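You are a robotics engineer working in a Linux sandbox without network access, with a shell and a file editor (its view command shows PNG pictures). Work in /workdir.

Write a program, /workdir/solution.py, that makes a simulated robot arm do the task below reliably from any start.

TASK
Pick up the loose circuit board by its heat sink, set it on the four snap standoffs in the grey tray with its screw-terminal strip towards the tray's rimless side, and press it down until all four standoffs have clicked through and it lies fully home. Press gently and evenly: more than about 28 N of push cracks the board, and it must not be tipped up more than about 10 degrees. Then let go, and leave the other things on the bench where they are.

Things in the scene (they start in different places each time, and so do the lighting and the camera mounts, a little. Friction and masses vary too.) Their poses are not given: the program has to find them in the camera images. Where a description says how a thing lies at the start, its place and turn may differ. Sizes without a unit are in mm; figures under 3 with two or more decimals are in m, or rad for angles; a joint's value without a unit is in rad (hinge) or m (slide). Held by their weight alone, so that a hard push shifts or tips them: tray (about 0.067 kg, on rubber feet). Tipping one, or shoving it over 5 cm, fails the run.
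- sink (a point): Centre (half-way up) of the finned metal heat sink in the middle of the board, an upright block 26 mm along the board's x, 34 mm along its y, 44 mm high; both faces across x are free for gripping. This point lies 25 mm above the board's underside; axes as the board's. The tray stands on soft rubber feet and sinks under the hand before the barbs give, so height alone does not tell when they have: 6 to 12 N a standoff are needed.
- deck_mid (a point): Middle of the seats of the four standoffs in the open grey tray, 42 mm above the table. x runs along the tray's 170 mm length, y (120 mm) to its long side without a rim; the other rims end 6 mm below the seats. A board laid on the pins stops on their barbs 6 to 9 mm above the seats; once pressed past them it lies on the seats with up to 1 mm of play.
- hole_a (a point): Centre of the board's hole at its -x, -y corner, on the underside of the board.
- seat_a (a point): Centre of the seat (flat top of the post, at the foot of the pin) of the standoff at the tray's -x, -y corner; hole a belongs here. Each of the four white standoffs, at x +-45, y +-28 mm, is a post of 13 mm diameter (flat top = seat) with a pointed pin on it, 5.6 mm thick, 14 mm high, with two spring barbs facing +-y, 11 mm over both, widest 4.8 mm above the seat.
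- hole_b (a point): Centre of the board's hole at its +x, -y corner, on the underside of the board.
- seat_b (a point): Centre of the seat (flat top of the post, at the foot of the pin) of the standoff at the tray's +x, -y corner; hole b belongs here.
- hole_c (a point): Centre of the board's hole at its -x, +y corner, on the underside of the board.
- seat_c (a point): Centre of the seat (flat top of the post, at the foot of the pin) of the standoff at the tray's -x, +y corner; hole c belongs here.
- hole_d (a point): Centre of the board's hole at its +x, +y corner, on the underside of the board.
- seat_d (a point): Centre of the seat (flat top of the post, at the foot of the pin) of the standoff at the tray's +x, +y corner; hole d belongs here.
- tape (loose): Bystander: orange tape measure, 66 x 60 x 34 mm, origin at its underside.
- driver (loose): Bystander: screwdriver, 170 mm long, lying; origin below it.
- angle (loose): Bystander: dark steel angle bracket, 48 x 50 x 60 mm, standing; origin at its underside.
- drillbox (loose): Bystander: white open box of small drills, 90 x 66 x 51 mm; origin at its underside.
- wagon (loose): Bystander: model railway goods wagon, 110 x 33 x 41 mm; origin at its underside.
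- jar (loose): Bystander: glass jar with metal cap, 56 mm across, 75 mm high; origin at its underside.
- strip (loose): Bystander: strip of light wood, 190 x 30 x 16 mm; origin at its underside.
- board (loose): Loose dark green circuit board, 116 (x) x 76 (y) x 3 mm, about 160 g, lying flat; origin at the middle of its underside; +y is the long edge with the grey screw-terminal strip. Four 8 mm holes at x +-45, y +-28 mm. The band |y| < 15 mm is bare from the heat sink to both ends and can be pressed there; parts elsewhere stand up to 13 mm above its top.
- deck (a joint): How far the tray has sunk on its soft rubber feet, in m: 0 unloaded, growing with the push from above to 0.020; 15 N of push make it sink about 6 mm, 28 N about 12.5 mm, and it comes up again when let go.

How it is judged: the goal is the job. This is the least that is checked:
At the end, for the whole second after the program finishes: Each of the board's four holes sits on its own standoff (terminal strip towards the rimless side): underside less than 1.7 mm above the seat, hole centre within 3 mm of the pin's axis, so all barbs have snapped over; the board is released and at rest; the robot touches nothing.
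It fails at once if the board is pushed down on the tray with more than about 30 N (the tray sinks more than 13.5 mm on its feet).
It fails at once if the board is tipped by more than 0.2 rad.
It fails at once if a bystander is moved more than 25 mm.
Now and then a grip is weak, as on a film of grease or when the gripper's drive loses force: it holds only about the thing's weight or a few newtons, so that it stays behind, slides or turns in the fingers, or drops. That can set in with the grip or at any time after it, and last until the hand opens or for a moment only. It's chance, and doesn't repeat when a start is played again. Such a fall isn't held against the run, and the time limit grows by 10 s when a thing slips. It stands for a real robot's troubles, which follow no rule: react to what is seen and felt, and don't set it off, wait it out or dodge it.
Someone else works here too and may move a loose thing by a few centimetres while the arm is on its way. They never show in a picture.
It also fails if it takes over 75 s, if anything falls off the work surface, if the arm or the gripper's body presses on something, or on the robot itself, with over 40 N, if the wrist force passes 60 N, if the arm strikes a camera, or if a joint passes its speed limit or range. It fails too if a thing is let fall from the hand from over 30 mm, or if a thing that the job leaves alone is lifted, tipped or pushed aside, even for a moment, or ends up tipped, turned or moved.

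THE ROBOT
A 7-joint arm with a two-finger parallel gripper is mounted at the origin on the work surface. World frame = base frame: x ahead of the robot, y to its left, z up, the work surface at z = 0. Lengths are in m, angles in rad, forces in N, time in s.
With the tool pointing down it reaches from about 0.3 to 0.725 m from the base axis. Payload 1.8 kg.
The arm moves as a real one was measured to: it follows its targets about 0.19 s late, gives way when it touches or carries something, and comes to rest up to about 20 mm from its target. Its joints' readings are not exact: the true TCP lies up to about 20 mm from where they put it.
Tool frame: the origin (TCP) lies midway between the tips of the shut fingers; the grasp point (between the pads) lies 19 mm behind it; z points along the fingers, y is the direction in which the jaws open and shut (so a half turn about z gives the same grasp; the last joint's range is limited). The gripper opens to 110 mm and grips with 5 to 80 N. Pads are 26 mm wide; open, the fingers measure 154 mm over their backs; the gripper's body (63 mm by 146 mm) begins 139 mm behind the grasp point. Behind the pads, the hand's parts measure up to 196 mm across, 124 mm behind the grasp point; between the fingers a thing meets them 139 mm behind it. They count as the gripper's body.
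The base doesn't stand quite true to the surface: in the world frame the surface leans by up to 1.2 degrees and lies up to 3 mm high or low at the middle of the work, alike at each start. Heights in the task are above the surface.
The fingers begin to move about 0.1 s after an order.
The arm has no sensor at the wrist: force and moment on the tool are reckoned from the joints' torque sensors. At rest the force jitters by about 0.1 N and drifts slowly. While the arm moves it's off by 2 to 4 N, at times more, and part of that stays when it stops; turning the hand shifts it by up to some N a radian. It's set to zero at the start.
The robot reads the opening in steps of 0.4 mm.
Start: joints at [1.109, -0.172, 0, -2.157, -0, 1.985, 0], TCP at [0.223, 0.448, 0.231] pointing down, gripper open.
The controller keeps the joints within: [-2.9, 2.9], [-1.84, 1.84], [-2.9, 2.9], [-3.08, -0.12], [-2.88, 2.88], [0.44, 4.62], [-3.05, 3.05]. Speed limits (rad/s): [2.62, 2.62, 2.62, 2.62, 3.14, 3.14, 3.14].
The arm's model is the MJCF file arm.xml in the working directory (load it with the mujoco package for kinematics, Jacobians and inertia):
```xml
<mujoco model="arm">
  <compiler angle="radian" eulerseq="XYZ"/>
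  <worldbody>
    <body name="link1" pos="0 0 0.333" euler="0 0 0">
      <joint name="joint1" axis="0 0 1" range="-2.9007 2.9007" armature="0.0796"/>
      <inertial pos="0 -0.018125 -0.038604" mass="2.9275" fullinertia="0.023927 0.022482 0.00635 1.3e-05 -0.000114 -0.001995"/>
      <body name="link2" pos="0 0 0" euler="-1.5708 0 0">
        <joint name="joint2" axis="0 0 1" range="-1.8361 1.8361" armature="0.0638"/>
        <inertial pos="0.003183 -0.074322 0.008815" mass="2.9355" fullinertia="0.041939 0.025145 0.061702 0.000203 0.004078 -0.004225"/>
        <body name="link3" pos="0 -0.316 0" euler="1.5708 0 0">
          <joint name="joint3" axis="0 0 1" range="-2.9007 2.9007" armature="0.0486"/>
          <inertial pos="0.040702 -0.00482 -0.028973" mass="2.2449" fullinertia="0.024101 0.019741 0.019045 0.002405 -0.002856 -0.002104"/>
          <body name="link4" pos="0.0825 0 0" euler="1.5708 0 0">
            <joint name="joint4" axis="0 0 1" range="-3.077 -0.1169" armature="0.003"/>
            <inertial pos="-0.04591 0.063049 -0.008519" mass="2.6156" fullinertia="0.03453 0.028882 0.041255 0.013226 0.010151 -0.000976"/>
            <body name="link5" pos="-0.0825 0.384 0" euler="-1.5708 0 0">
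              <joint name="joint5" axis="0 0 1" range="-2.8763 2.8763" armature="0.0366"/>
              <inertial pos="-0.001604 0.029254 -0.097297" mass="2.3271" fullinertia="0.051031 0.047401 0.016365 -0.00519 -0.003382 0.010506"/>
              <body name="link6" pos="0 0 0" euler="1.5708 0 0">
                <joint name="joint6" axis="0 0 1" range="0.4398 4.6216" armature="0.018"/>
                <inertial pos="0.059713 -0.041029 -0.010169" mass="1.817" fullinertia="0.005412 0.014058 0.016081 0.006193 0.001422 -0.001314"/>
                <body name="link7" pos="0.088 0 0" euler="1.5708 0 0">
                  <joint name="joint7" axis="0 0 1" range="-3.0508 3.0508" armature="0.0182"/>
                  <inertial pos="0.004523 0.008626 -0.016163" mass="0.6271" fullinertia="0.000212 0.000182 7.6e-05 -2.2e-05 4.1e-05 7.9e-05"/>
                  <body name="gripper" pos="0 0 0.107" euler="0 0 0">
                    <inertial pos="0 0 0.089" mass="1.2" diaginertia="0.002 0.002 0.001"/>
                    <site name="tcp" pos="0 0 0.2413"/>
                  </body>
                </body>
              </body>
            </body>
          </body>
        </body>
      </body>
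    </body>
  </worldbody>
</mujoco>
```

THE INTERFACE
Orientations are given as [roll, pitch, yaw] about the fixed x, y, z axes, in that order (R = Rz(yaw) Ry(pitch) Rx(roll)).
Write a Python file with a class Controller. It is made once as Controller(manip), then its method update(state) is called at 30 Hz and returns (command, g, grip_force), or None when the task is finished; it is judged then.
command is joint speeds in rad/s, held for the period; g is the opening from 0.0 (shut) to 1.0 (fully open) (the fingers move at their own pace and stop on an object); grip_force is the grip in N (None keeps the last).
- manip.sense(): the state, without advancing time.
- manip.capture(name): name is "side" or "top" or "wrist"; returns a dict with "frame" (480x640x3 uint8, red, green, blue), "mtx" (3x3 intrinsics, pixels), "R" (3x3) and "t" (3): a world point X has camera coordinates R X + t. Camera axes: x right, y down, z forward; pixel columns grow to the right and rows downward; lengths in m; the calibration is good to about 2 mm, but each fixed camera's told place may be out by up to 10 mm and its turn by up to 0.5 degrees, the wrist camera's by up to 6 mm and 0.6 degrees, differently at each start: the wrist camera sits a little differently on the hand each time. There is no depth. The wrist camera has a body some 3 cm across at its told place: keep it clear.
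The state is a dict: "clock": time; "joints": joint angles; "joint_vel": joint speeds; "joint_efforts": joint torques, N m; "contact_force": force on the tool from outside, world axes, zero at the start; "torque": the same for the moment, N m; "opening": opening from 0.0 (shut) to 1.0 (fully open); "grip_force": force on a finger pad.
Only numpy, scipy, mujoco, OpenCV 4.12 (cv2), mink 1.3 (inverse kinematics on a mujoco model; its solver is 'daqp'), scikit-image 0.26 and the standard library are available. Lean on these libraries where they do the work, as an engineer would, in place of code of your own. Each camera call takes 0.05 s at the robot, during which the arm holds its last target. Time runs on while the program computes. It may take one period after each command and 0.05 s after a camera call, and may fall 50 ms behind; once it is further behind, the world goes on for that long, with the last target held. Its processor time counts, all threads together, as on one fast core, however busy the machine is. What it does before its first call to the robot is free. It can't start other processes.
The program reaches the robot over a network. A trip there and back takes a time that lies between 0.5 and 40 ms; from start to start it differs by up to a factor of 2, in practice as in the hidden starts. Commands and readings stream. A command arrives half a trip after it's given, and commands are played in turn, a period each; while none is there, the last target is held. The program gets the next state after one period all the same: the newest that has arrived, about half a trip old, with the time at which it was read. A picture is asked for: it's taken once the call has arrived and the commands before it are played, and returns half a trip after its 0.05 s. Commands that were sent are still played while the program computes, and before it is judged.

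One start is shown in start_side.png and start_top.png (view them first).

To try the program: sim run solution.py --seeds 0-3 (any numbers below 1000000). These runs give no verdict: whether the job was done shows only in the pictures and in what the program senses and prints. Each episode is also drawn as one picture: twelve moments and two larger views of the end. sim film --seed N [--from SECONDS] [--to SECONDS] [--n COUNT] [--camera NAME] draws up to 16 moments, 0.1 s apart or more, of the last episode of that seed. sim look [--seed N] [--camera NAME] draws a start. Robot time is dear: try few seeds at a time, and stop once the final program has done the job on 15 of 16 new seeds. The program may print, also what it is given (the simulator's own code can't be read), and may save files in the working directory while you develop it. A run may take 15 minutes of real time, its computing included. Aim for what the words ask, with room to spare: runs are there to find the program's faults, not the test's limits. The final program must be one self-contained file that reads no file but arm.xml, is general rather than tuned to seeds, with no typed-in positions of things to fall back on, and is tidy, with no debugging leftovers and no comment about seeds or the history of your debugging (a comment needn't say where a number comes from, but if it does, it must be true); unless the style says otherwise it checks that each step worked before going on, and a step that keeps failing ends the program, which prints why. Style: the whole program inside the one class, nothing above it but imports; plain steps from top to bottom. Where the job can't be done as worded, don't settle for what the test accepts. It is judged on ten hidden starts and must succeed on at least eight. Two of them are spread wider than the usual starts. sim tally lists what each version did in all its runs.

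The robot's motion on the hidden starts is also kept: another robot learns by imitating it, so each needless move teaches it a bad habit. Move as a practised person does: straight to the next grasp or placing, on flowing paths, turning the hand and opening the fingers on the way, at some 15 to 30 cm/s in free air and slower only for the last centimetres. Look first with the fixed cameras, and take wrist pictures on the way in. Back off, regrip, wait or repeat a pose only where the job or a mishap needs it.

View /workdir/start_side.png

View /workdir/start_top.png

```bash
cd /workdir; ls -la; sim --help; sim run --help; sim film --help; sim look --help; nproc; python -V
```

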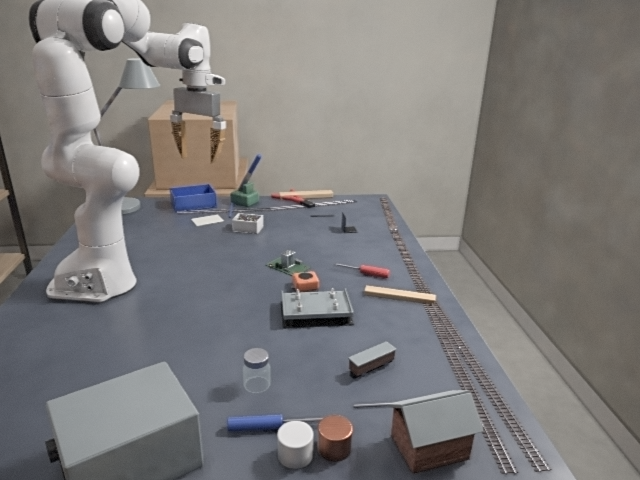

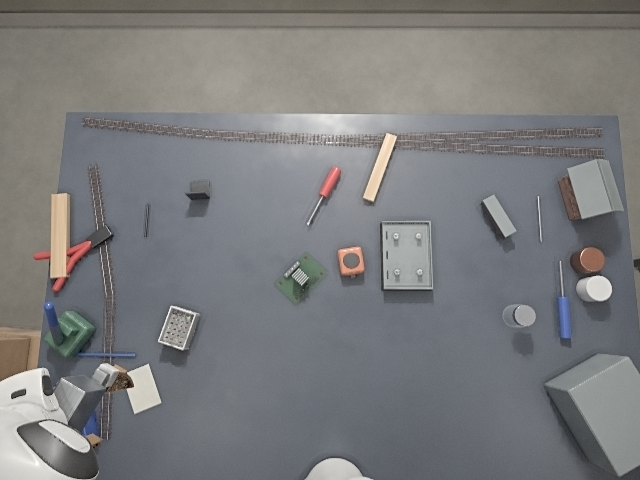

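```text
total 760
drwxr-xr-x  3 agent agent   4096 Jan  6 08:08 .
drwxr-xr-x 23 root  root    4096 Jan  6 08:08 ..
-rw-r--r--  1 agent agent   2521 Jan  1  1970 arm.xml
drwxr-xr-x  2 agent agent   4096 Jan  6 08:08 pics
-rw-r--r--  1 agent agent 383537 Jan  1  1970 start_side.png
-rw-r--r--  1 agent agent 374592 Jan  1  1970 start_top.png
usage: sim [-h] {run,look,film,tally} ...

positional arguments:
  {run,look,film,tally}

options:
  -h, --help            show this help message and exit
usage: sim run [-h] [--seeds SEEDS] [--film] program

positional arguments:
  program

options:
  -h, --help     show this help message and exit
  --seeds SEEDS
  --film
usage: sim film [-h] [--seed SEED] [--from START] [--to STOP] [--n N]
                [--camera CAMERA]

options:
  -h, --help       show this help message and exit
  --seed SEED
  --from START
  --to STOP
  --n N
  --camera CAMERA
usage: sim look [-h] [--seed SEED] [--camera CAMERA]

options:
  -h, --help       show this help message and exit
  --seed SEED
  --camera CAMERA
4
Python 3.13.15
```

```bash
cd /workdir; for s in 1 2 3 4 5 6; do sim look --seed $s --camera top; done; sim look --seed 1 --camera wrist; ls pics; sim tally; python -c "
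import cv2
a=cv2.imread('start_top.png')[190:330,250:460]
cv2.imwrite('/tmp/a.png',cv2.resize(a,None,fx=6,fy=6,interpolation=cv2.INTER_CUBIC))
a=cv2.imread('start_side.png')[230:340,240:400]
cv2.imwrite('/tmp/b.png',cv2.resize(a,None,fx=7,fy=7,interpolation=cv2.INTER_CUBIC))"
```

View /tmp/a.png

View /tmp/b.png

```text
picture: /workdir/pics/look_1.png
picture: /workdir/pics/look_2.png
picture: /workdir/pics/look_3.png
picture: /workdir/pics/look_4.png
picture: /workdir/pics/look_5.png
picture: /workdir/pics/look_6.png
picture: /workdir/pics/look_7.png
look_1.png
look_2.png
look_3.png
look_4.png
look_5.png
look_6.png
look_7.png
no runs yet
```

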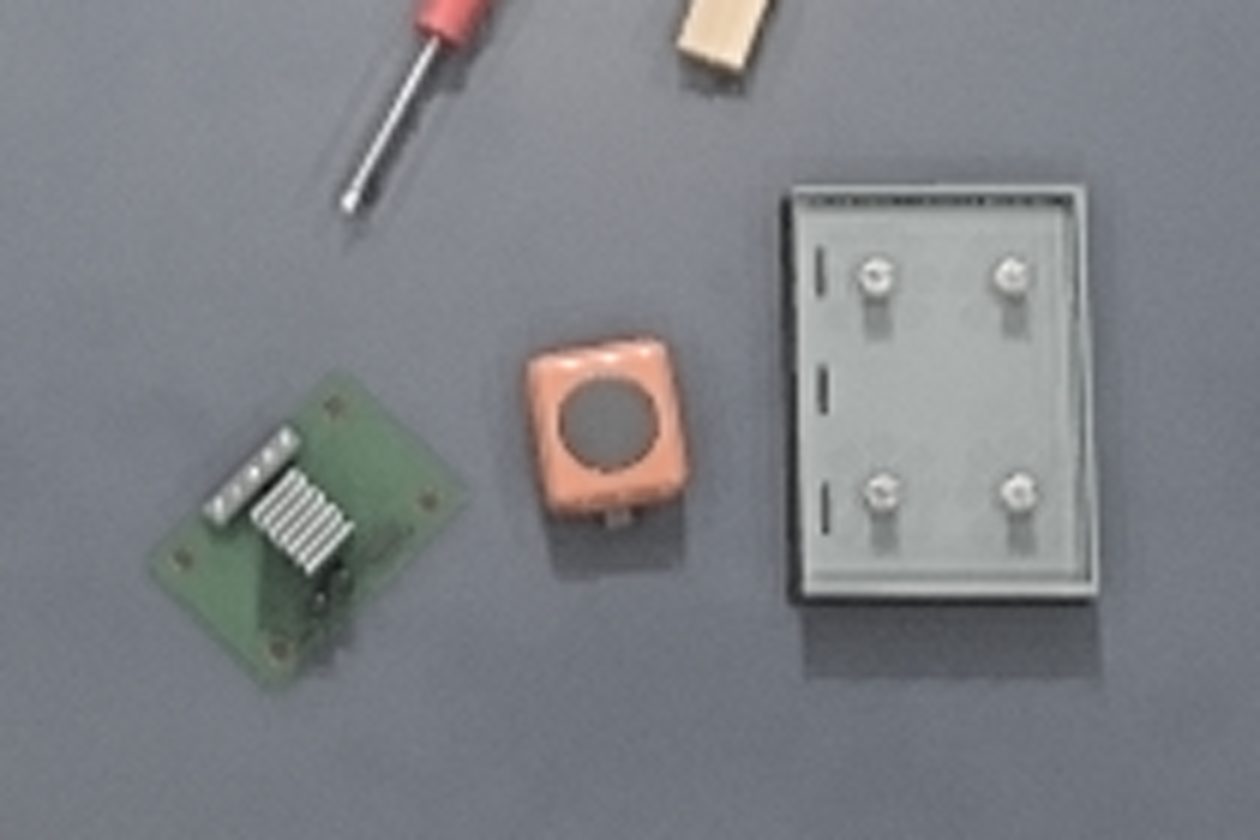

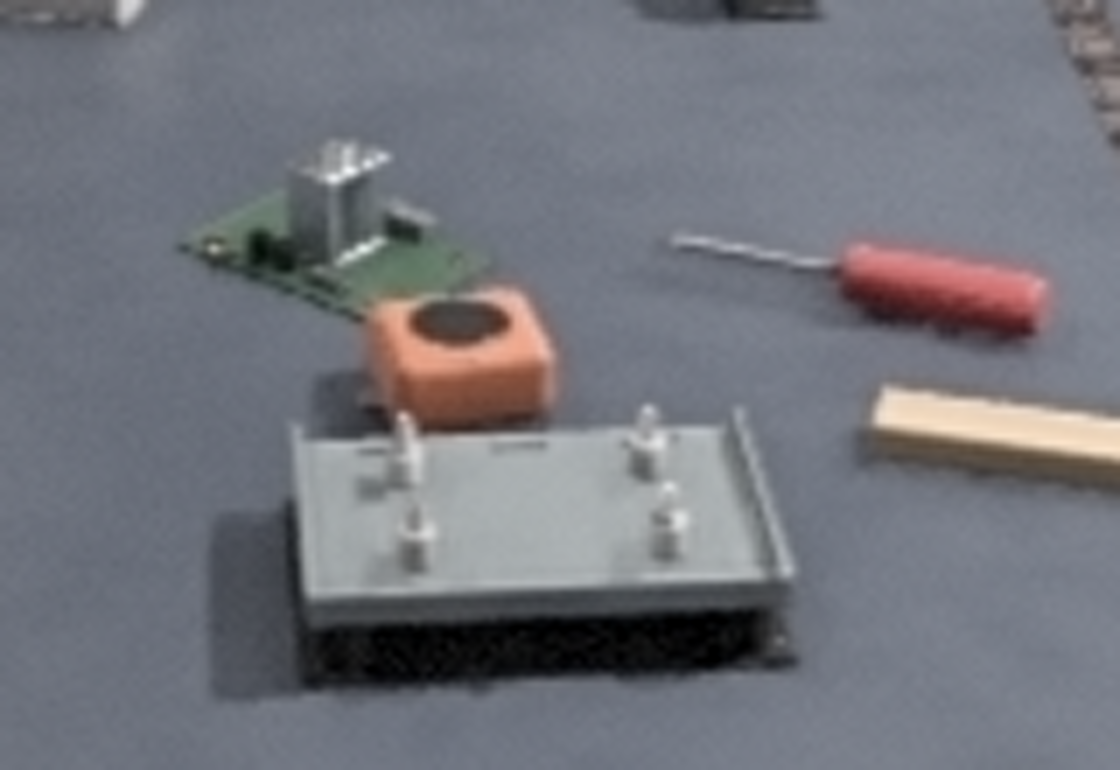

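```bash
cd /workdir; python -c "
import cv2,numpy as np
I=[cv2.imread(f'pics/look_{i}.png') for i in range(1,8)]
print([i.shape for i in I])
cv2.imwrite('/tmp/a.png',np.vstack([np.hstack(I[:3]),np.hstack(I[3:6])]))"
```

View /tmp/a.png

View /workdir/pics/look_7.png

```text
[(480, 640, 3), (480, 640, 3), (480, 640, 3), (480, 640, 3), (480, 640, 3), (480, 640, 3), (480, 640, 3)]
```

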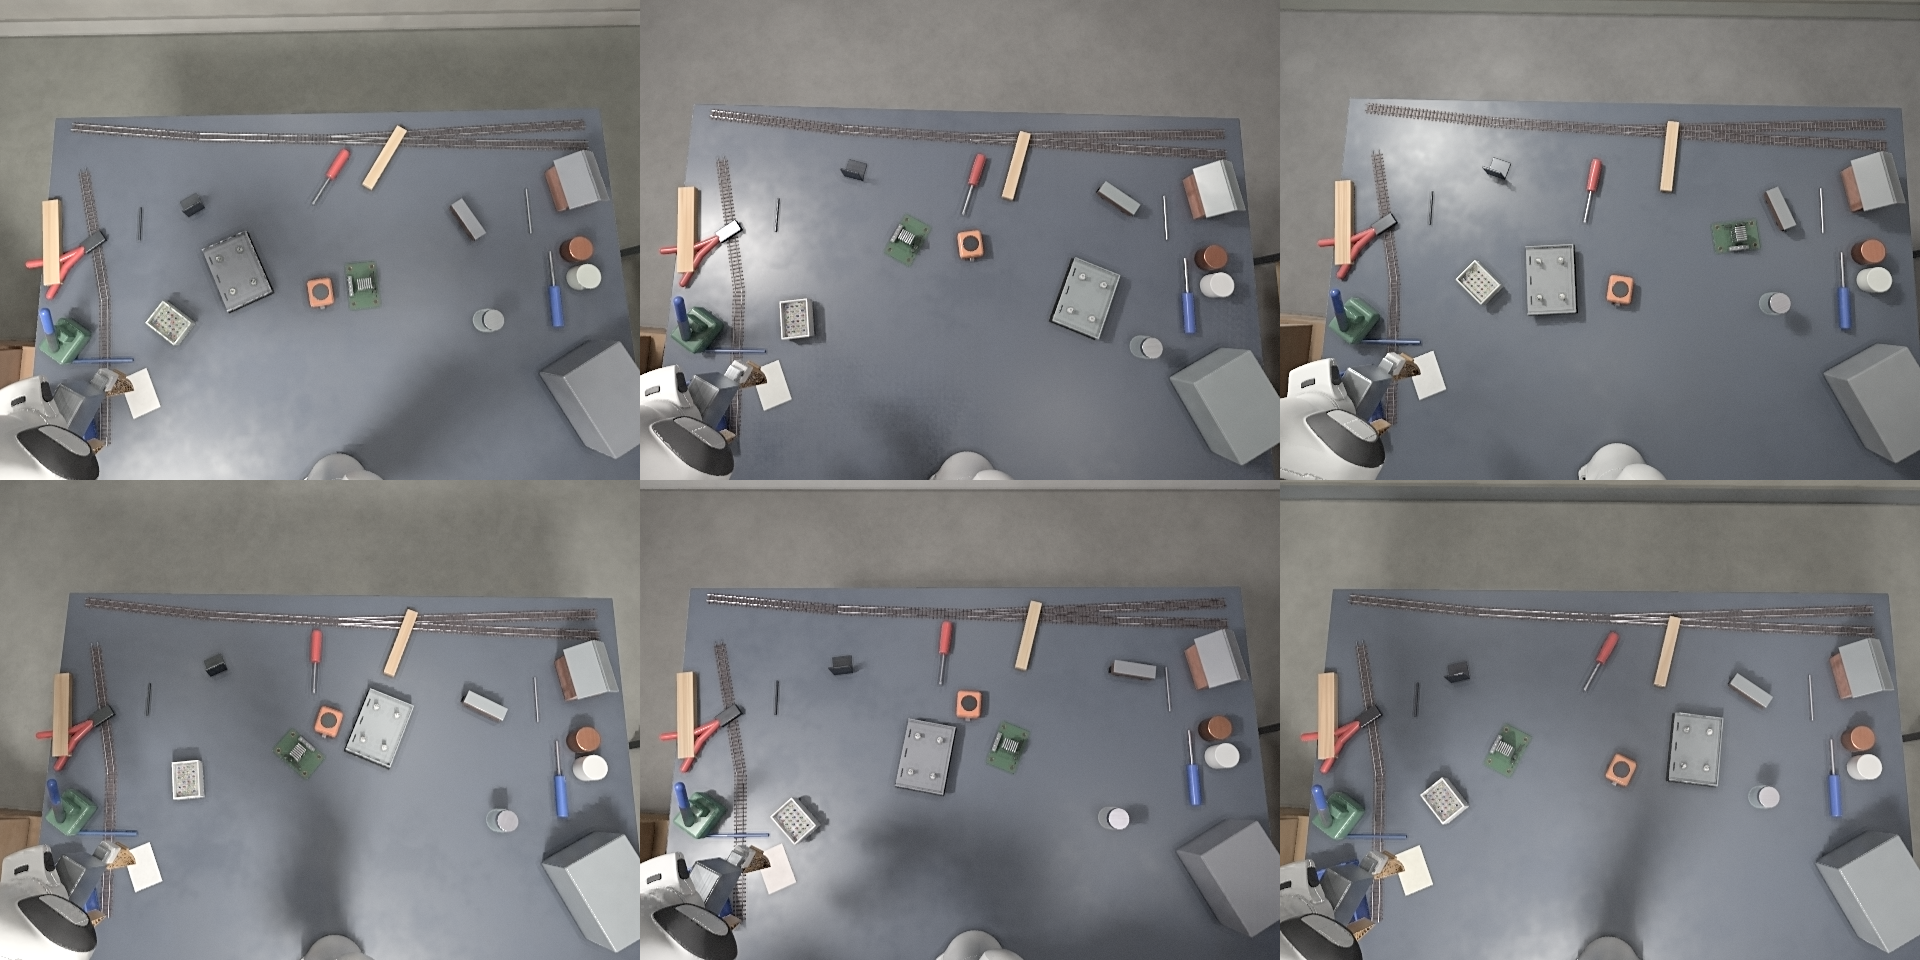

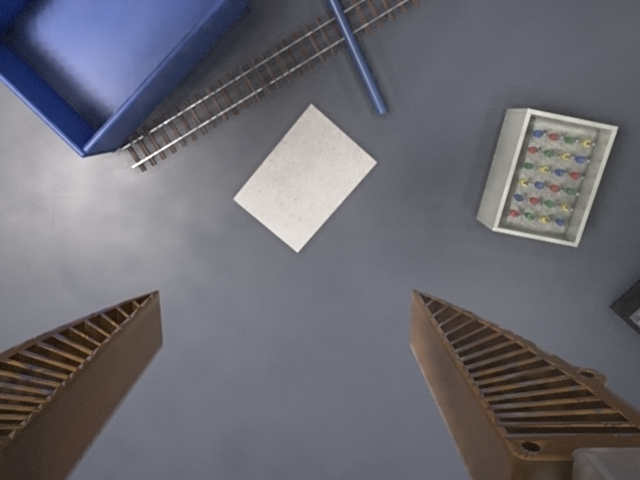

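```bash
cd /workdir; mkdir -p dev data; cat > dev/grab.py <<'E'
import pickle, os, glob, numpy as np, mujoco
class Controller:
    def __init__(s, manip): s.m=manip
    def update(s, st):
        d={n:s.m.capture(n) for n in ('top','side','wrist')}; d['st']=st
        k=len(glob.glob('/workdir/data/start_*.pkl'))
        import time
        pickle.dump(d,open(f'/workdir/data/start_{time.time():.3f}_{os.getpid()}.pkl','wb'))
        np.set_printoptions(precision=4,suppress=True)
        m=mujoco.MjModel.from_xml_path('arm.xml'); D=mujoco.MjData(m); D.qpos[:]=st['joints']; mujoco.mj_forward(m,D)
        p=D.site_xpos[0]; R=D.site_xmat[0].reshape(3,3)
        print(st)
        for n in ('top','side','wrist'):
            c=d[n]; print(n,c['mtx'].ravel(),-c['R'].T@c['t'],c['R'].ravel())
        print('tcp',p,R.ravel()); print('cam in tool',R.T@(-c['R'].T@c['t']-p),(R.T@c['R'].T).ravel())
E
time sim run dev/grab.py --seeds 0-3; ls data
```

```text
seed 0: ran (1.45 s)
  peaks (forces smoothed over 0.04 s; joint_speed as a share of its limit): {'wrist_N': 0.04, 'joint_speed': 0.0}
  printed:
    {'clock': 0.0, 'joints': array([ 1.109 , -0.1709,  0.    , -2.1584,  0.    ,  1.9852,  0.    ]), 'joint_vel': array([-0.0007, -0.0007, -0.0008,  0.0001,  0.0003,  0.0013,  0.0001]), 'joint_efforts': array([ -0.2551, -27.7589,  -0.401 ,  25.2468,   0.7508,   2.6285,
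             0.0926]), 'contact_force': array([0., 0., 0.]), 'torque': array([-0.0035, -0.0022, -0.0052]), 'grip_force': 0.0, 'opening': 0.9986606334841628}
    top [470.2997   0.     315.5038   0.     470.2997 240.7257   0.       0.
       1.    ] [0.3826 0.0172 1.1829] [-0.0101 -0.9998 -0.0167 -0.9847  0.0129 -0.1738  0.174   0.0147 -0.9846]
    side [509.7414   0.     318.7409   0.     509.7414 246.5325   0.       0.
       1.    ] [ 0.4343 -1.3176  0.655 ] [ 0.9945 -0.1046  0.0046 -0.0378 -0.4    -0.9157  0.0977  0.9105 -0.4018]
    wrist [526.6104   0.     316.2303   0.     526.6104 256.9659   0.       0.
       1.    ] [0.2658 0.5134 0.4512] [ 0.8953 -0.4454  0.0004 -0.4329 -0.8701  0.2356 -0.1046 -0.2111 -0.9718]
    tcp [0.2225 0.447  0.23  ] [ 0.4456  0.8952 -0.001   0.8952 -0.4456 -0.002  -0.0022  0.     -1.    ]
    cam in tool [ 0.0783  0.0092 -0.2214] [ 0.0002 -0.9724 -0.2335  1.      0.0001  0.0004 -0.0004 -0.2335  0.9724]
seed 1: ran (1.45 s)
  peaks (forces smoothed over 0.04 s; joint_speed as a share of its limit): {'wrist_N': 0.04, 'joint_speed': 0.0}
  printed:
    {'clock': 0.0, 'joints': array([ 1.109 , -0.1709,  0.    , -2.1584,  0.    ,  1.9853, -0.    ]), 'joint_vel': array([-0.0006, -0.0004,  0.0008,  0.0008,  0.0004,  0.0006,  0.0003]), 'joint_efforts': array([ -0.2451, -27.6847,  -0.3653,  25.3351,   0.8169,   2.657 ,
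             0.0914]), 'contact_force': array([0., 0., 0.]), 'torque': array([ 0.0051, -0.0118,  0.0035]), 'grip_force': 0.0, 'opening': 0.9986606334841628}
    top [470.2997   0.     315.5038   0.     470.2997 240.7257   0.       0.
       1.    ] [0.3593 0.0286 1.2017] [-0.02   -0.9995 -0.024  -0.9832  0.0241 -0.1812  0.1817  0.02   -0.9832]
    side [509.7414   0.     318.7409   0.     509.7414 246.5325   0.       0.
       1.    ] [ 0.4336 -1.3036  0.6713] [ 0.9923 -0.1207 -0.0277 -0.0752 -0.4091 -0.9094  0.0984  0.9045 -0.415 ]
    wrist [526.6104   0.     316.2303   0.     526.6104 256.9659   0.       0.
       1.    ] [0.2658 0.5134 0.4512] [ 0.8953 -0.4454  0.0004 -0.4329 -0.8701  0.2356 -0.1046 -0.2111 -0.9718]
    tcp [0.2225 0.447  0.2299] [ 0.4455  0.8953 -0.001   0.8953 -0.4455 -0.002  -0.0022 -0.     -1.    ]
    cam in tool [ 0.0783  0.0092 -0.2214] [ 0.0002 -0.9724 -0.2335  1.      0.0001  0.0004 -0.0004 -0.2335  0.9724]
seed 2: ran (1.45 s)
  peaks (forces smoothed over 0.04 s; joint_speed as a share of its limit): {'wrist_N': 0.04, 'joint_speed': 0.0}
  printed:
    {'clock': 0.0, 'joints': array([ 1.109 , -0.1709,  0.    , -2.1584, -0.    ,  1.9853,  0.    ]), 'joint_vel': array([ 0.0006, -0.    ,  0.0004, -0.0005,  0.0003,  0.0002,  0.0001]), 'joint_efforts': array([ -0.2564, -27.7528,  -0.4763,  25.246 ,   0.7711,   2.6336,
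             0.0123]), 'contact_force': array([0., 0., 0.]), 'torque': array([ 0.0013,  0.0067, -0.0037]), 'grip_force': 0.0, 'opening': 0.9986606334841628}
    top [470.2997   0.     315.5038   0.     470.2997 240.7257   0.       0.
       1.    ] [0.3741 0.0429 1.2133] [ 0.0113 -0.9999  0.0085 -0.9838 -0.0126 -0.1788  0.1789 -0.0063 -0.9838]
    side [509.7414   0.     318.7409   0.     509.7414 246.5325   0.       0.
       1.    ] [ 0.4317 -1.2985  0.6943] [ 0.993  -0.1173  0.0122 -0.0393 -0.4262 -0.9038  0.1112  0.897  -0.4278]
    wrist [526.6104   0.     316.2303   0.     526.6104 256.9659   0.       0.
       1.    ] [0.2658 0.5134 0.4512] [ 0.8953 -0.4454  0.0004 -0.4329 -0.8701  0.2356 -0.1046 -0.2111 -0.9718]
    tcp [0.2225 0.447  0.23  ] [ 0.4455  0.8953 -0.0009  0.8953 -0.4455 -0.0019 -0.0022  0.     -1.    ]
    cam in tool [ 0.0783  0.0093 -0.2214] [ 0.0001 -0.9724 -0.2335  1.      0.      0.0004 -0.0003 -0.2335  0.9724]
seed 3: ran (1.45 s)
  peaks (forces smoothed over 0.04 s; joint_speed as a share of its limit): {'wrist_N': 0.04, 'joint_speed': 0.0}
  printed:
    {'clock': 0.0, 'joints': array([ 1.109 , -0.1709, -0.    , -2.1584,  0.0001,  1.9853,  0.    ]), 'joint_vel': array([ 0.0002,  0.0001, -0.0003, -0.0003, -0.0001, -0.0005, -0.0001]), 'joint_efforts': array([ -0.181 , -27.7211,  -0.4375,  25.1782,   0.7692,   2.6766,
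             0.1069]), 'contact_force': array([0., 0., 0.]), 'torque': array([-0.0034, -0.0048, -0.0073]), 'grip_force': 0.0, 'opening': 0.9986606334841628}
    top [470.2997   0.     315.5038   0.     470.2997 240.7257   0.       0.
       1.    ] [0.3877 0.0272 1.2108] [ 0.0233 -0.9995 -0.0227 -0.9887 -0.0197 -0.1485  0.148   0.0259 -0.9886]
    side [509.7414   0.     318.7409   0.     509.7414 246.5325   0.       0.
       1.    ] [ 0.4137 -1.2899  0.6581] [ 0.9934 -0.1139  0.01   -0.0376 -0.408  -0.9122  0.108   0.9058 -0.4097]
    wrist [526.6104   0.     316.2303   0.     526.6104 256.9659   0.       0.
       1.    ] [0.2658 0.5134 0.4512] [ 0.8953 -0.4454  0.0004 -0.4329 -0.8701  0.2356 -0.1046 -0.2111 -0.9718]
    tcp [0.2225 0.447  0.23  ] [ 0.4456  0.8952 -0.001   0.8952 -0.4456 -0.0019 -0.0022 -0.0001 -1.    ]
    cam in tool [ 0.0783  0.0092 -0.2214] [ 0.0002 -0.9724 -0.2335  1.      0.0001  0.0005 -0.0004 -0.2335  0.9724]
4 run
start_1799222965.980_1255.pkl
start_1799222965.985_1251.pkl
start_1799222966.020_1252.pkl
start_1799222966.907_1247.pkl

real	0m5.116s
user	0m0.023s
sys	0m0.015s
```

```bash
cd /workdir; mkdir -p data/start; mv data/start_*.pkl data/start/; sed -i "s#data/start_{#data/start/{#; /print/d; /for n in ('top','side','wrist'):/d" dev/grab.py; cat dev/grab.py | tail -5; sim run dev/grab.py --seeds 4-19 | tail -1
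cat > dev/rect.py <<'E'
import pickle,glob,cv2,numpy as np
def rect(c,z,x0=.25,x1=.8,y0=-.5,y1=.5,res=.002):
    A=np.array([[res,0,x0],[0,res,y0],[0,0,z]]); H=c['mtx']@(c['R']@A+np.outer(c['t'],[0,0,1]))
    return cv2.warpPerspective(c['frame'],H,(int((x1-x0)/res),int((y1-y0)/res)),flags=cv2.INTER_LINEAR|cv2.WARP_INVERSE_MAP)
F=sorted(glob.glob('data/start/*.pkl')); D=[pickle.load(open(f,'rb')) for f in F]
I=[d['top']['frame'][160:350,150:540,::-1] for d in D]
cv2.imwrite('/tmp/a.png',cv2.resize(np.vstack([np.hstack(I[i:i+4]) for i in range(0,20,4)]),None,fx=1.28,fy=1.28))
I=[d['wrist']['frame'][260:380,100:480,::-1] for d in D]
cv2.imwrite('/tmp/b.png',cv2.resize(np.vstack([np.hstack(I[i:i+4]) for i in range(0,20,4)]),None,fx=1.3,fy=1.3))
E
python dev/rect.py
```

View /tmp/a.png

View /tmp/b.png

```text
        k=len(glob.glob('/workdir/data/start_*.pkl'))
        import time
        pickle.dump(d,open(f'/workdir/data/start/{time.time():.3f}_{os.getpid()}.pkl','wb'))
        m=mujoco.MjModel.from_xml_path('arm.xml'); D=mujoco.MjData(m); D.qpos[:]=st['joints']; mujoco.mj_forward(m,D)
        p=D.site_xpos[0]; R=D.site_xmat[0].reshape(3,3)
16 run
```

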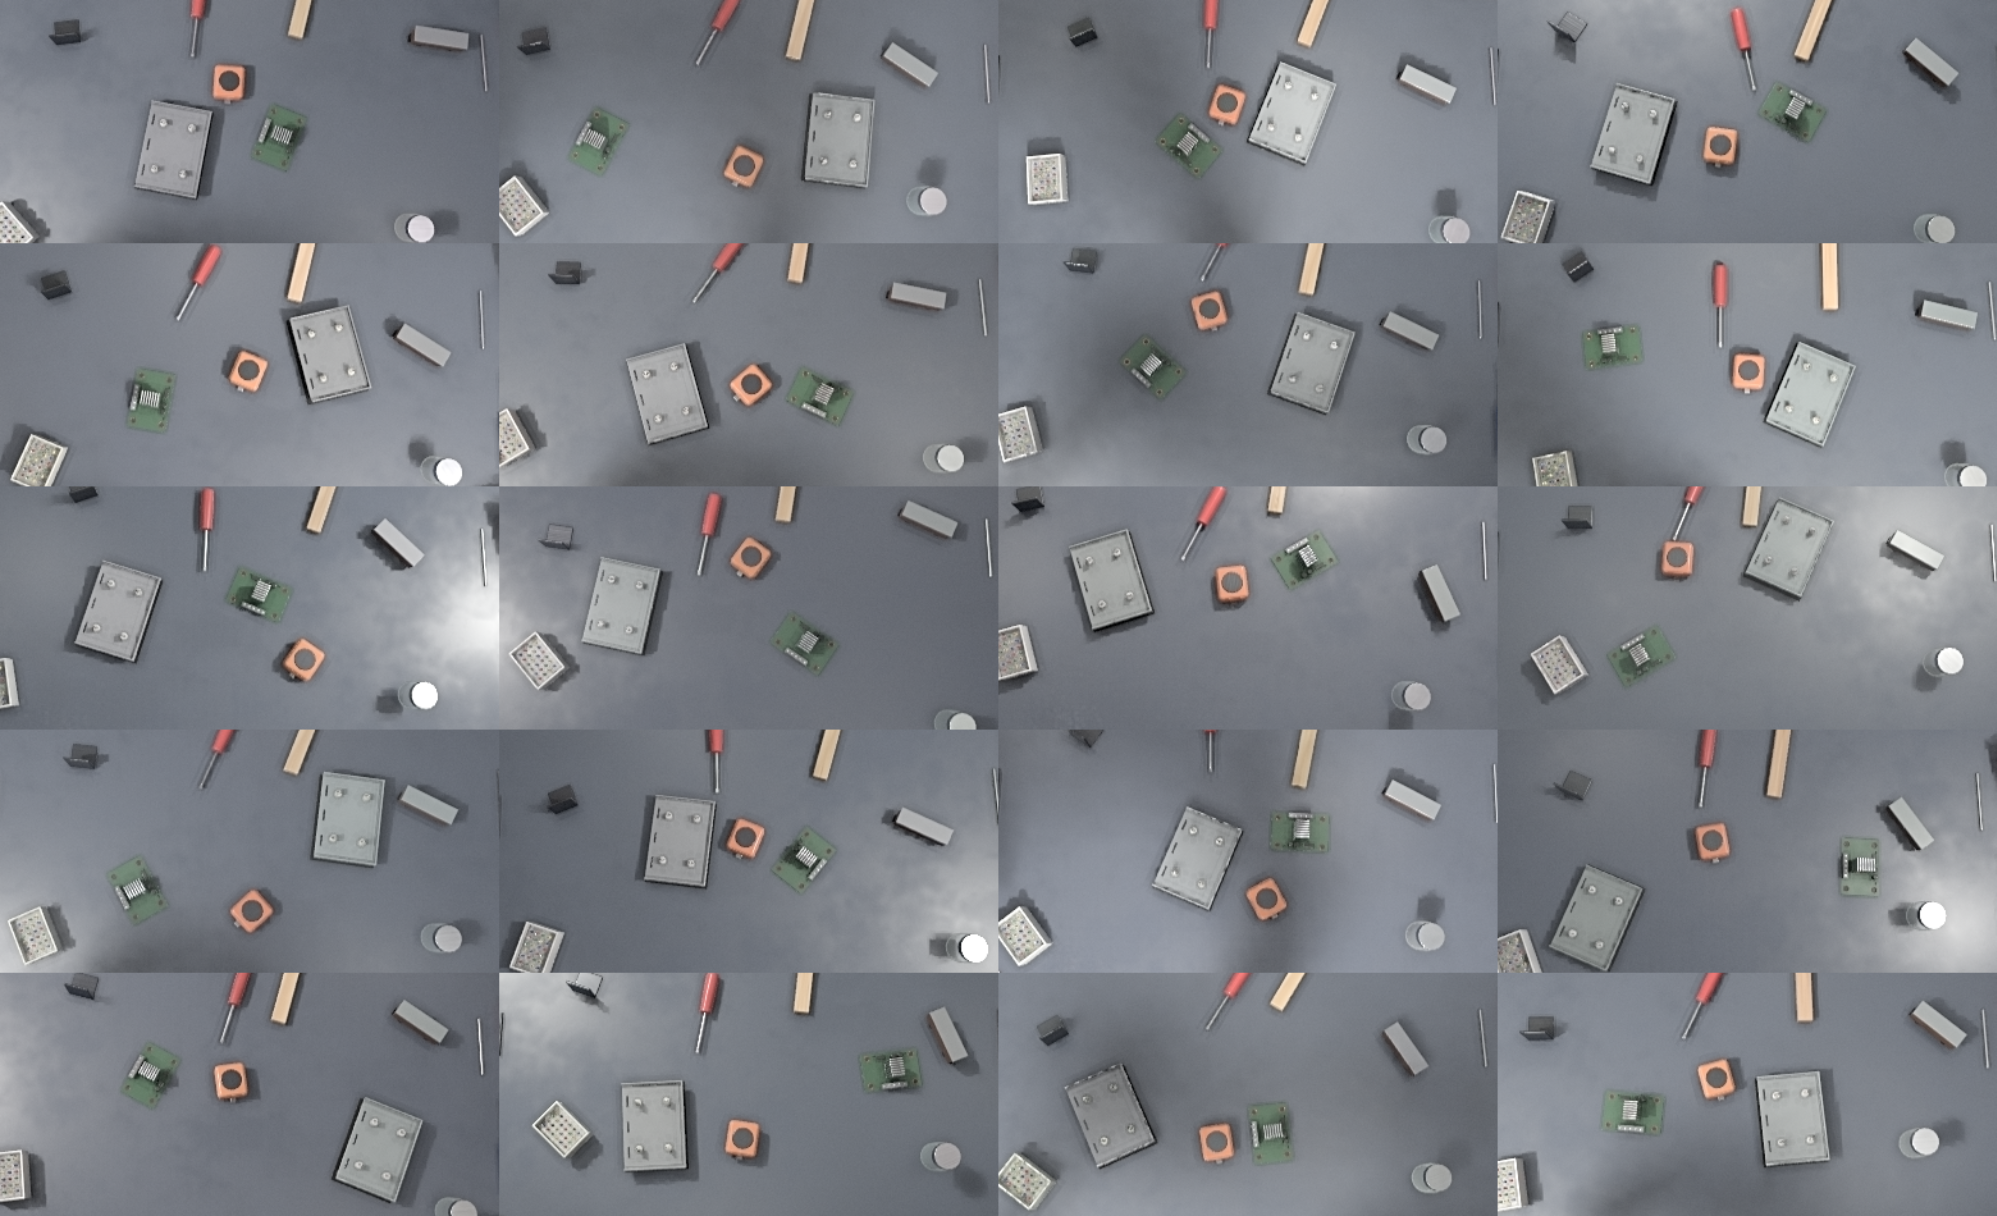

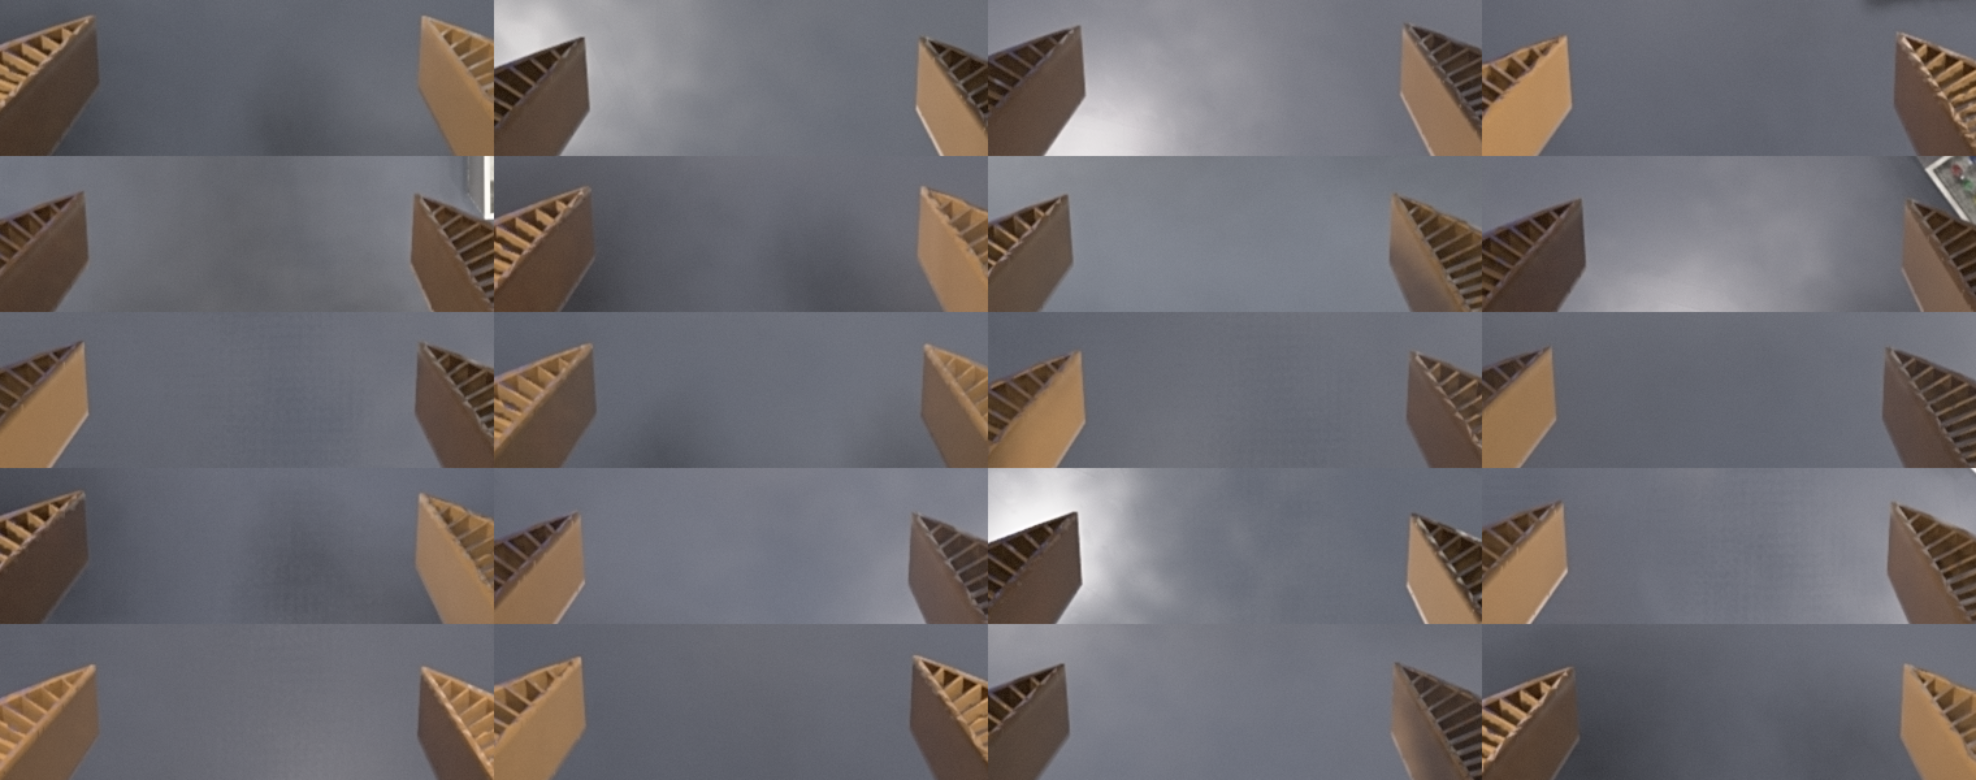

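```bash
cd /workdir; cat > dev/topdet.py <<'E'
import pickle,glob,cv2,numpy as np,time
from scipy import ndimage
RES=.002; X0,Y0=.24,-.48; NX,NY=270,480
def rect(c,z):
    A=np.array([[RES,0,X0],[0,RES,Y0],[0,0,z]]); H=c['mtx']@(c['R']@A+np.outer(c['t'],[0,0,1]))
    return cv2.warpPerspective(c['frame'],H,(NX,NY),flags=cv2.INTER_LINEAR|cv2.WARP_INVERSE_MAP).astype(np.float32)
def samp(im,xy):
    return ndimage.map_coordinates(im,[(xy[...,1]-Y0)/RES,(xy[...,0]-X0)/RES],order=1)
def rot(a): return np.array([[np.cos(a),-np.sin(a)],[np.sin(a),np.cos(a)]])
def board(c):
    im=rect(c,.003); r,g,b=cv2.split(im)
    m=((g-np.maximum(r,b))/(g+20)>.06).astype(np.uint8)
    m=cv2.morphologyEx(m,cv2.MORPH_CLOSE,np.ones((5,5))); m=cv2.morphologyEx(m,cv2.MORPH_OPEN,np.ones((3,3)))
    best=None
    for k in cv2.findContours(m,cv2.RETR_EXTERNAL,cv2.CHAIN_APPROX_NONE)[0]:
        (u,v),(w,h),a=cv2.minAreaRect(k)
        if w<h: w,h,a=h,w,a+90
        e=abs(w*RES-.116)+abs(h*RES-.076)
        if best is None or e<best[0]: best=(e,np.array([X0+u*RES,Y0+v*RES]),np.radians(a))
    e,p,a=best
    L=rect(c,.014).min(2); s=np.array([[x,y] for x in np.linspace(-.022,.022,12) for y in (.028,.031,.034)])
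    d=samp(L,p+s@rot(a).T).mean()-samp(L,p-s@rot(a).T).mean()
    return p,a+(np.pi if d<0 else 0),e,abs(d)
def tray(c):
    L=np.log(rect(c,.042).mean(2)+10)
    blob=cv2.GaussianBlur(L,(0,0),1.5)-cv2.medianBlur((L*40).astype(np.uint8),13).astype(np.float32)/40
    blob=cv2.dilate(blob,np.ones((2,2)))
    gx,gy=cv2.Sobel(L,cv2.CV_32F,1,0)/8,cv2.Sobel(L,cv2.CV_32F,0,1)/8
    busy=cv2.blur(np.hypot(gx,gy),(15,15))
    P=np.array([[-1,-1],[1,-1],[-1,1],[1,1]])*[.045,.028]
    pad=np.pad(blob,30); out=[]
    for a in np.radians(np.arange(-90,90,3)):
        o=np.rint(P@rot(a).T/RES).astype(int)+30
        s=np.minimum.reduce([pad[v:v+NY,u:u+NX] for u,v in o])-3*busy
        v,u=np.unravel_index(s.argmax(),s.shape); out.append((s[v,u],u,v,a))
    out.sort(reverse=True); s,u,v,a=out[0]
    s2=max([o[0] for o in out if np.hypot(o[1]-u,o[2]-v)>10],default=-1)
    p=np.array([X0+u*RES,Y0+v*RES])
    L=np.log(rect(c,.026).mean(2)+10); D=cv2.morphologyEx(L,cv2.MORPH_BLACKHAT,np.ones((5,5)))
    def slots(sg):
        return max(samp(D,p+sg*np.array([[x+dx,y] for x in(-.05,0,.05) for dx in(-.006,0,.006)])@rot(a).T).mean()-samp(D,p+sg*np.array([[x+dx,y] for x in(-.025,.025) for dx in(-.006,0,.006)])@rot(a).T).mean() for y in np.arange(.044,.056,.001))
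    d=slots(1),slots(-1)
    return p,a+(np.pi if d[1]>d[0] else 0),s,s2,d
if __name__=='__main__':
  np.set_printoptions(precision=3,suppress=True)
  for f in sorted(glob.glob('data/start/*.pkl')):
    c=pickle.load(open(f,'rb'))['top'];t=time.time(); b=board(c); T=tray(c)
    print(b[0],round(np.degrees(b[1])),np.array(b[2:]),'|',T[0],round(np.degrees(T[1])),np.array(T[2:4]),np.array(T[4]),round(time.time()-t,3))
E
python dev/topdet.py
```

```text
[ 0.509 -0.094] 337 [ 0.007 82.439] | [0.486 0.118] -9 [0.141 0.016] [0.341 0.054] 0.044
[0.514 0.258] 333 [ 0.005 59.377] | [ 0.518 -0.216] -6 [0.11  0.037] [0.484 0.005] 0.038
[0.503 0.103] 230 [ 0.004 60.962] | [ 0.566 -0.1  ] -21 [0.119 0.048] [0.376 0.025] 0.038
[ 0.575 -0.104] 242 [ 0.007 82.246] | [0.35  0.398] -21 [0.098 0.076] [0.008 0.001] 0.039
[0.475 0.142] 352 [ 0.004 43.451] | [ 0.574 -0.21 ] 15 [0.183 0.101] [0.564 0.088] 0.038
[ 0.494 -0.17 ] 62 [ 0.002 80.542] | [0.506 0.138] 15 [0.118 0.018] [0.436 0.029] 0.038
[0.501 0.128] 313 [ 0.069 50.161] | [ 0.536 -0.166] -18 [0.112 0.015] [0.41  0.022] 0.038
[0.582 0.258] 277 [ 0.001 50.886] | [ 0.482 -0.14 ] -24 [0.09  0.017] [0.471 0.045] 0.04
[ 0.575 -0.051] 66 [ 0.006 54.619] | [0.538 0.224] -18 [0.114 0.024] [0.466 0.011] 0.04
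[ 0.481 -0.13 ] 54 [ 0.009 72.152] | [0.56  0.234] -12 [0.082 0.04 ] [0.326 0.014] 0.038
[ 0.63  -0.144] 300 [ 0.007 87.501] | [0.582 0.242] 18 [0.085 0.079] [0.352 0.019] 0.038
[0.439 0.199] 302 [ 0.006 65.542] | [0.42  0.356] 213 [0.072 0.02 ] [0.002 0.004] 0.037
[0.425 0.199] 298 [ 0.077 47.53 ] | [ 0.598 -0.194] -6 [0.097 0.016] [0.569 0.057] 0.036
[ 0.532 -0.132] 140 [ 0.009 90.424] | [0.572 0.114] -9 [0.132 0.056] [ 0.476 -0.   ] 0.037
[ 0.571 -0.116] 268 [ 0.012 62.292] | [0.51  0.088] -21 [0.092 0.016] [0.424 0.   ] 0.038
[ 0.537 -0.26 ] 357 [ 0.02 22.35] | [0.434 0.256] -21 [0.199 0.078] [0.353 0.029] 0.038
[0.596 0.161] 332 [ 0.002 85.342] | [ 0.45  -0.288] -21 [0.161 0.023] [0.488 0.057] 0.037
[ 0.588 -0.303] 97 [ 0.004 54.881] | [0.468 0.17 ] 3 [0.103 0.028] [0.434 0.034] 0.037
[ 0.464 -0.063] 5 [ 0.005 90.079] | [0.506 0.254] 21 [0.057 0.015] [0.251 0.037] 0.037
[0.521 0.187] 84 [ 0.003 80.361] | [ 0.504 -0.12 ] 6 [0.113 0.049] [0.417 0.047] 0.037
```

```bash
cd /workdir; cat > dev/exp1.py <<'E'
import sys; sys.path.insert(0,'/workdir/dev')
import pickle, os, time, numpy as np, mujoco, topdet
from scipy.spatial.transform import Rotation as Ro
class Controller:
    def __init__(s, manip):
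        s.m=manip; s.M=mujoco.MjModel.from_xml_path('arm.xml'); s.D=mujoco.MjData(s.M); s.g=s.run(); s.log=[]; s.pics=[]; s.op=1.
    def fk(s,q):
        s.D.qpos[:]=q; mujoco.mj_kinematics(s.M,s.D); mujoco.mj_comPos(s.M,s.D); J=np.zeros((6,7)); mujoco.mj_jacSite(s.M,s.D,J[:3],J[3:],0)
        return s.D.site_xpos[0].copy(),s.D.site_xmat[0].reshape(3,3).copy(),J
    def ik(s,p,yaw,q):
        R=Ro.from_euler('xyz',[np.pi,0,yaw]).as_matrix(); q=q.copy()
        for i in range(4):
            a,B,J=s.fk(q); e=np.r_[p-a,Ro.from_matrix(R@B.T).as_rotvec()]; k=[0,1,3,4,5,6]
            q[k]+=np.linalg.solve(J[:,k],e)
        return q
    def update(s,st):
        s.st=st; r=next(s.g,None)
        if r is None: pickle.dump((s.log,s.pics),open(f'/workdir/data/exp1_{s.tag}.pkl','wb'))
        return r
    def step(s,q):
        v=(q-s.q)*30; s.q=q; s.log.append((s.st,q.copy())); return v,s.op,30
    def move(s,p,yaw,T,pic=0):
        p0,y0=s.p,s.yaw; n=int(T*30)
        for i in range(1,n+1):
            u=i/n; u=u**3*(10-15*u+6*u*u); s.p=p0+(p-p0)*u; s.yaw=y0+(yaw-y0)*u
            if pic and i%pic==0: s.pic()
            yield s.step(s.ik(s.p,s.yaw,s.q))
    def pic(s): 
        c=s.m.capture('wrist'); c['st']=s.m.sense(); c['st0']=s.st; s.pics.append(c)
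    def wait(s,T):
        for i in range(int(T*30)): yield s.step(s.q)
    def run(s):
        c=s.m.capture('top'); b,ba,*_=topdet.board(c); t,ta,*_=topdet.tray(c); print(b,ba,t,ta); s.tag='%d'%(b[1]*1000); s.pic()
        s.q=s.st['joints'].copy(); s.p,R,_=s.fk(s.q); s.yaw=np.arctan2(R[1,0],R[0,0])
        w=lambda a:(a+np.pi)%(2*np.pi)-np.pi
        k=min((np.pi/2,-np.pi/2),key=lambda k:abs(w(ba+k)-.3))
        yield from s.move(np.r_[b,.15],w(ba+k),2.5,15); yield from s.wait(1); s.pic()
        s.op=.6
        yield from s.move(np.r_[b,.08],w(ba+k),1); yield from s.wait(.6); s.pic()
        yield from s.move(np.r_[t,.16],w(ta+k),2.2,12); yield from s.wait(.6); s.pic()
        s.op=0
        yield from s.move(np.r_[t,.08],w(ta+k),1); yield from s.wait(.6); s.pic()
        for d in ([.004,0,0],[0,.004,0],[0,0,.004]):
            yield from s.move(s.p+d,s.yaw,.2); yield from s.wait(.5)
E
sim run dev/exp1.py --seeds 0-2; ls data pics
```

```text
seed 0: ran (13.71 s)
  peaks (forces smoothed over 0.04 s; joint_speed as a share of its limit): {'wrist_N': 1.51, 'joint_speed': 0.23}
  printed:
    [0.52074258 0.18742584] 1.4711276561567357 [ 0.504 -0.12 ] 0.10471975511965978
seed 1: ran (13.71 s)
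  peaks (forces smoothed over 0.04 s; joint_speed as a share of its limit): {'wrist_N': 2.32, 'joint_speed': 0.47}
  printed:
    [ 0.46408969 -0.06307584] 0.08314123439356215 [0.506 0.254] 0.3665191429188092
seed 2: ran (13.71 s)
  peaks (forces smoothed over 0.04 s; joint_speed as a share of its limit): {'wrist_N': 1.94, 'joint_speed': 0.29}; upsets: ['board was moved 19 mm at 2.1 s']
  printed:
    [0.59586966 0.16106879] 5.797563208725817 [ 0.45  -0.288] -0.3665191429188092
seed 0 drawn, picture: /workdir/pics/film_23_0.png
seed 1 drawn, picture: /workdir/pics/film_23_1.png
seed 2 drawn, picture: /workdir/pics/film_23_2.png
3 run
data:
exp1_-63.pkl
exp1_161.pkl
exp1_187.pkl
start

pics:
film_23_0.png
film_23_1.png
film_23_2.png
look_1.png
look_2.png
look_3.png
look_4.png
look_5.png
look_6.png
look_7.png
```

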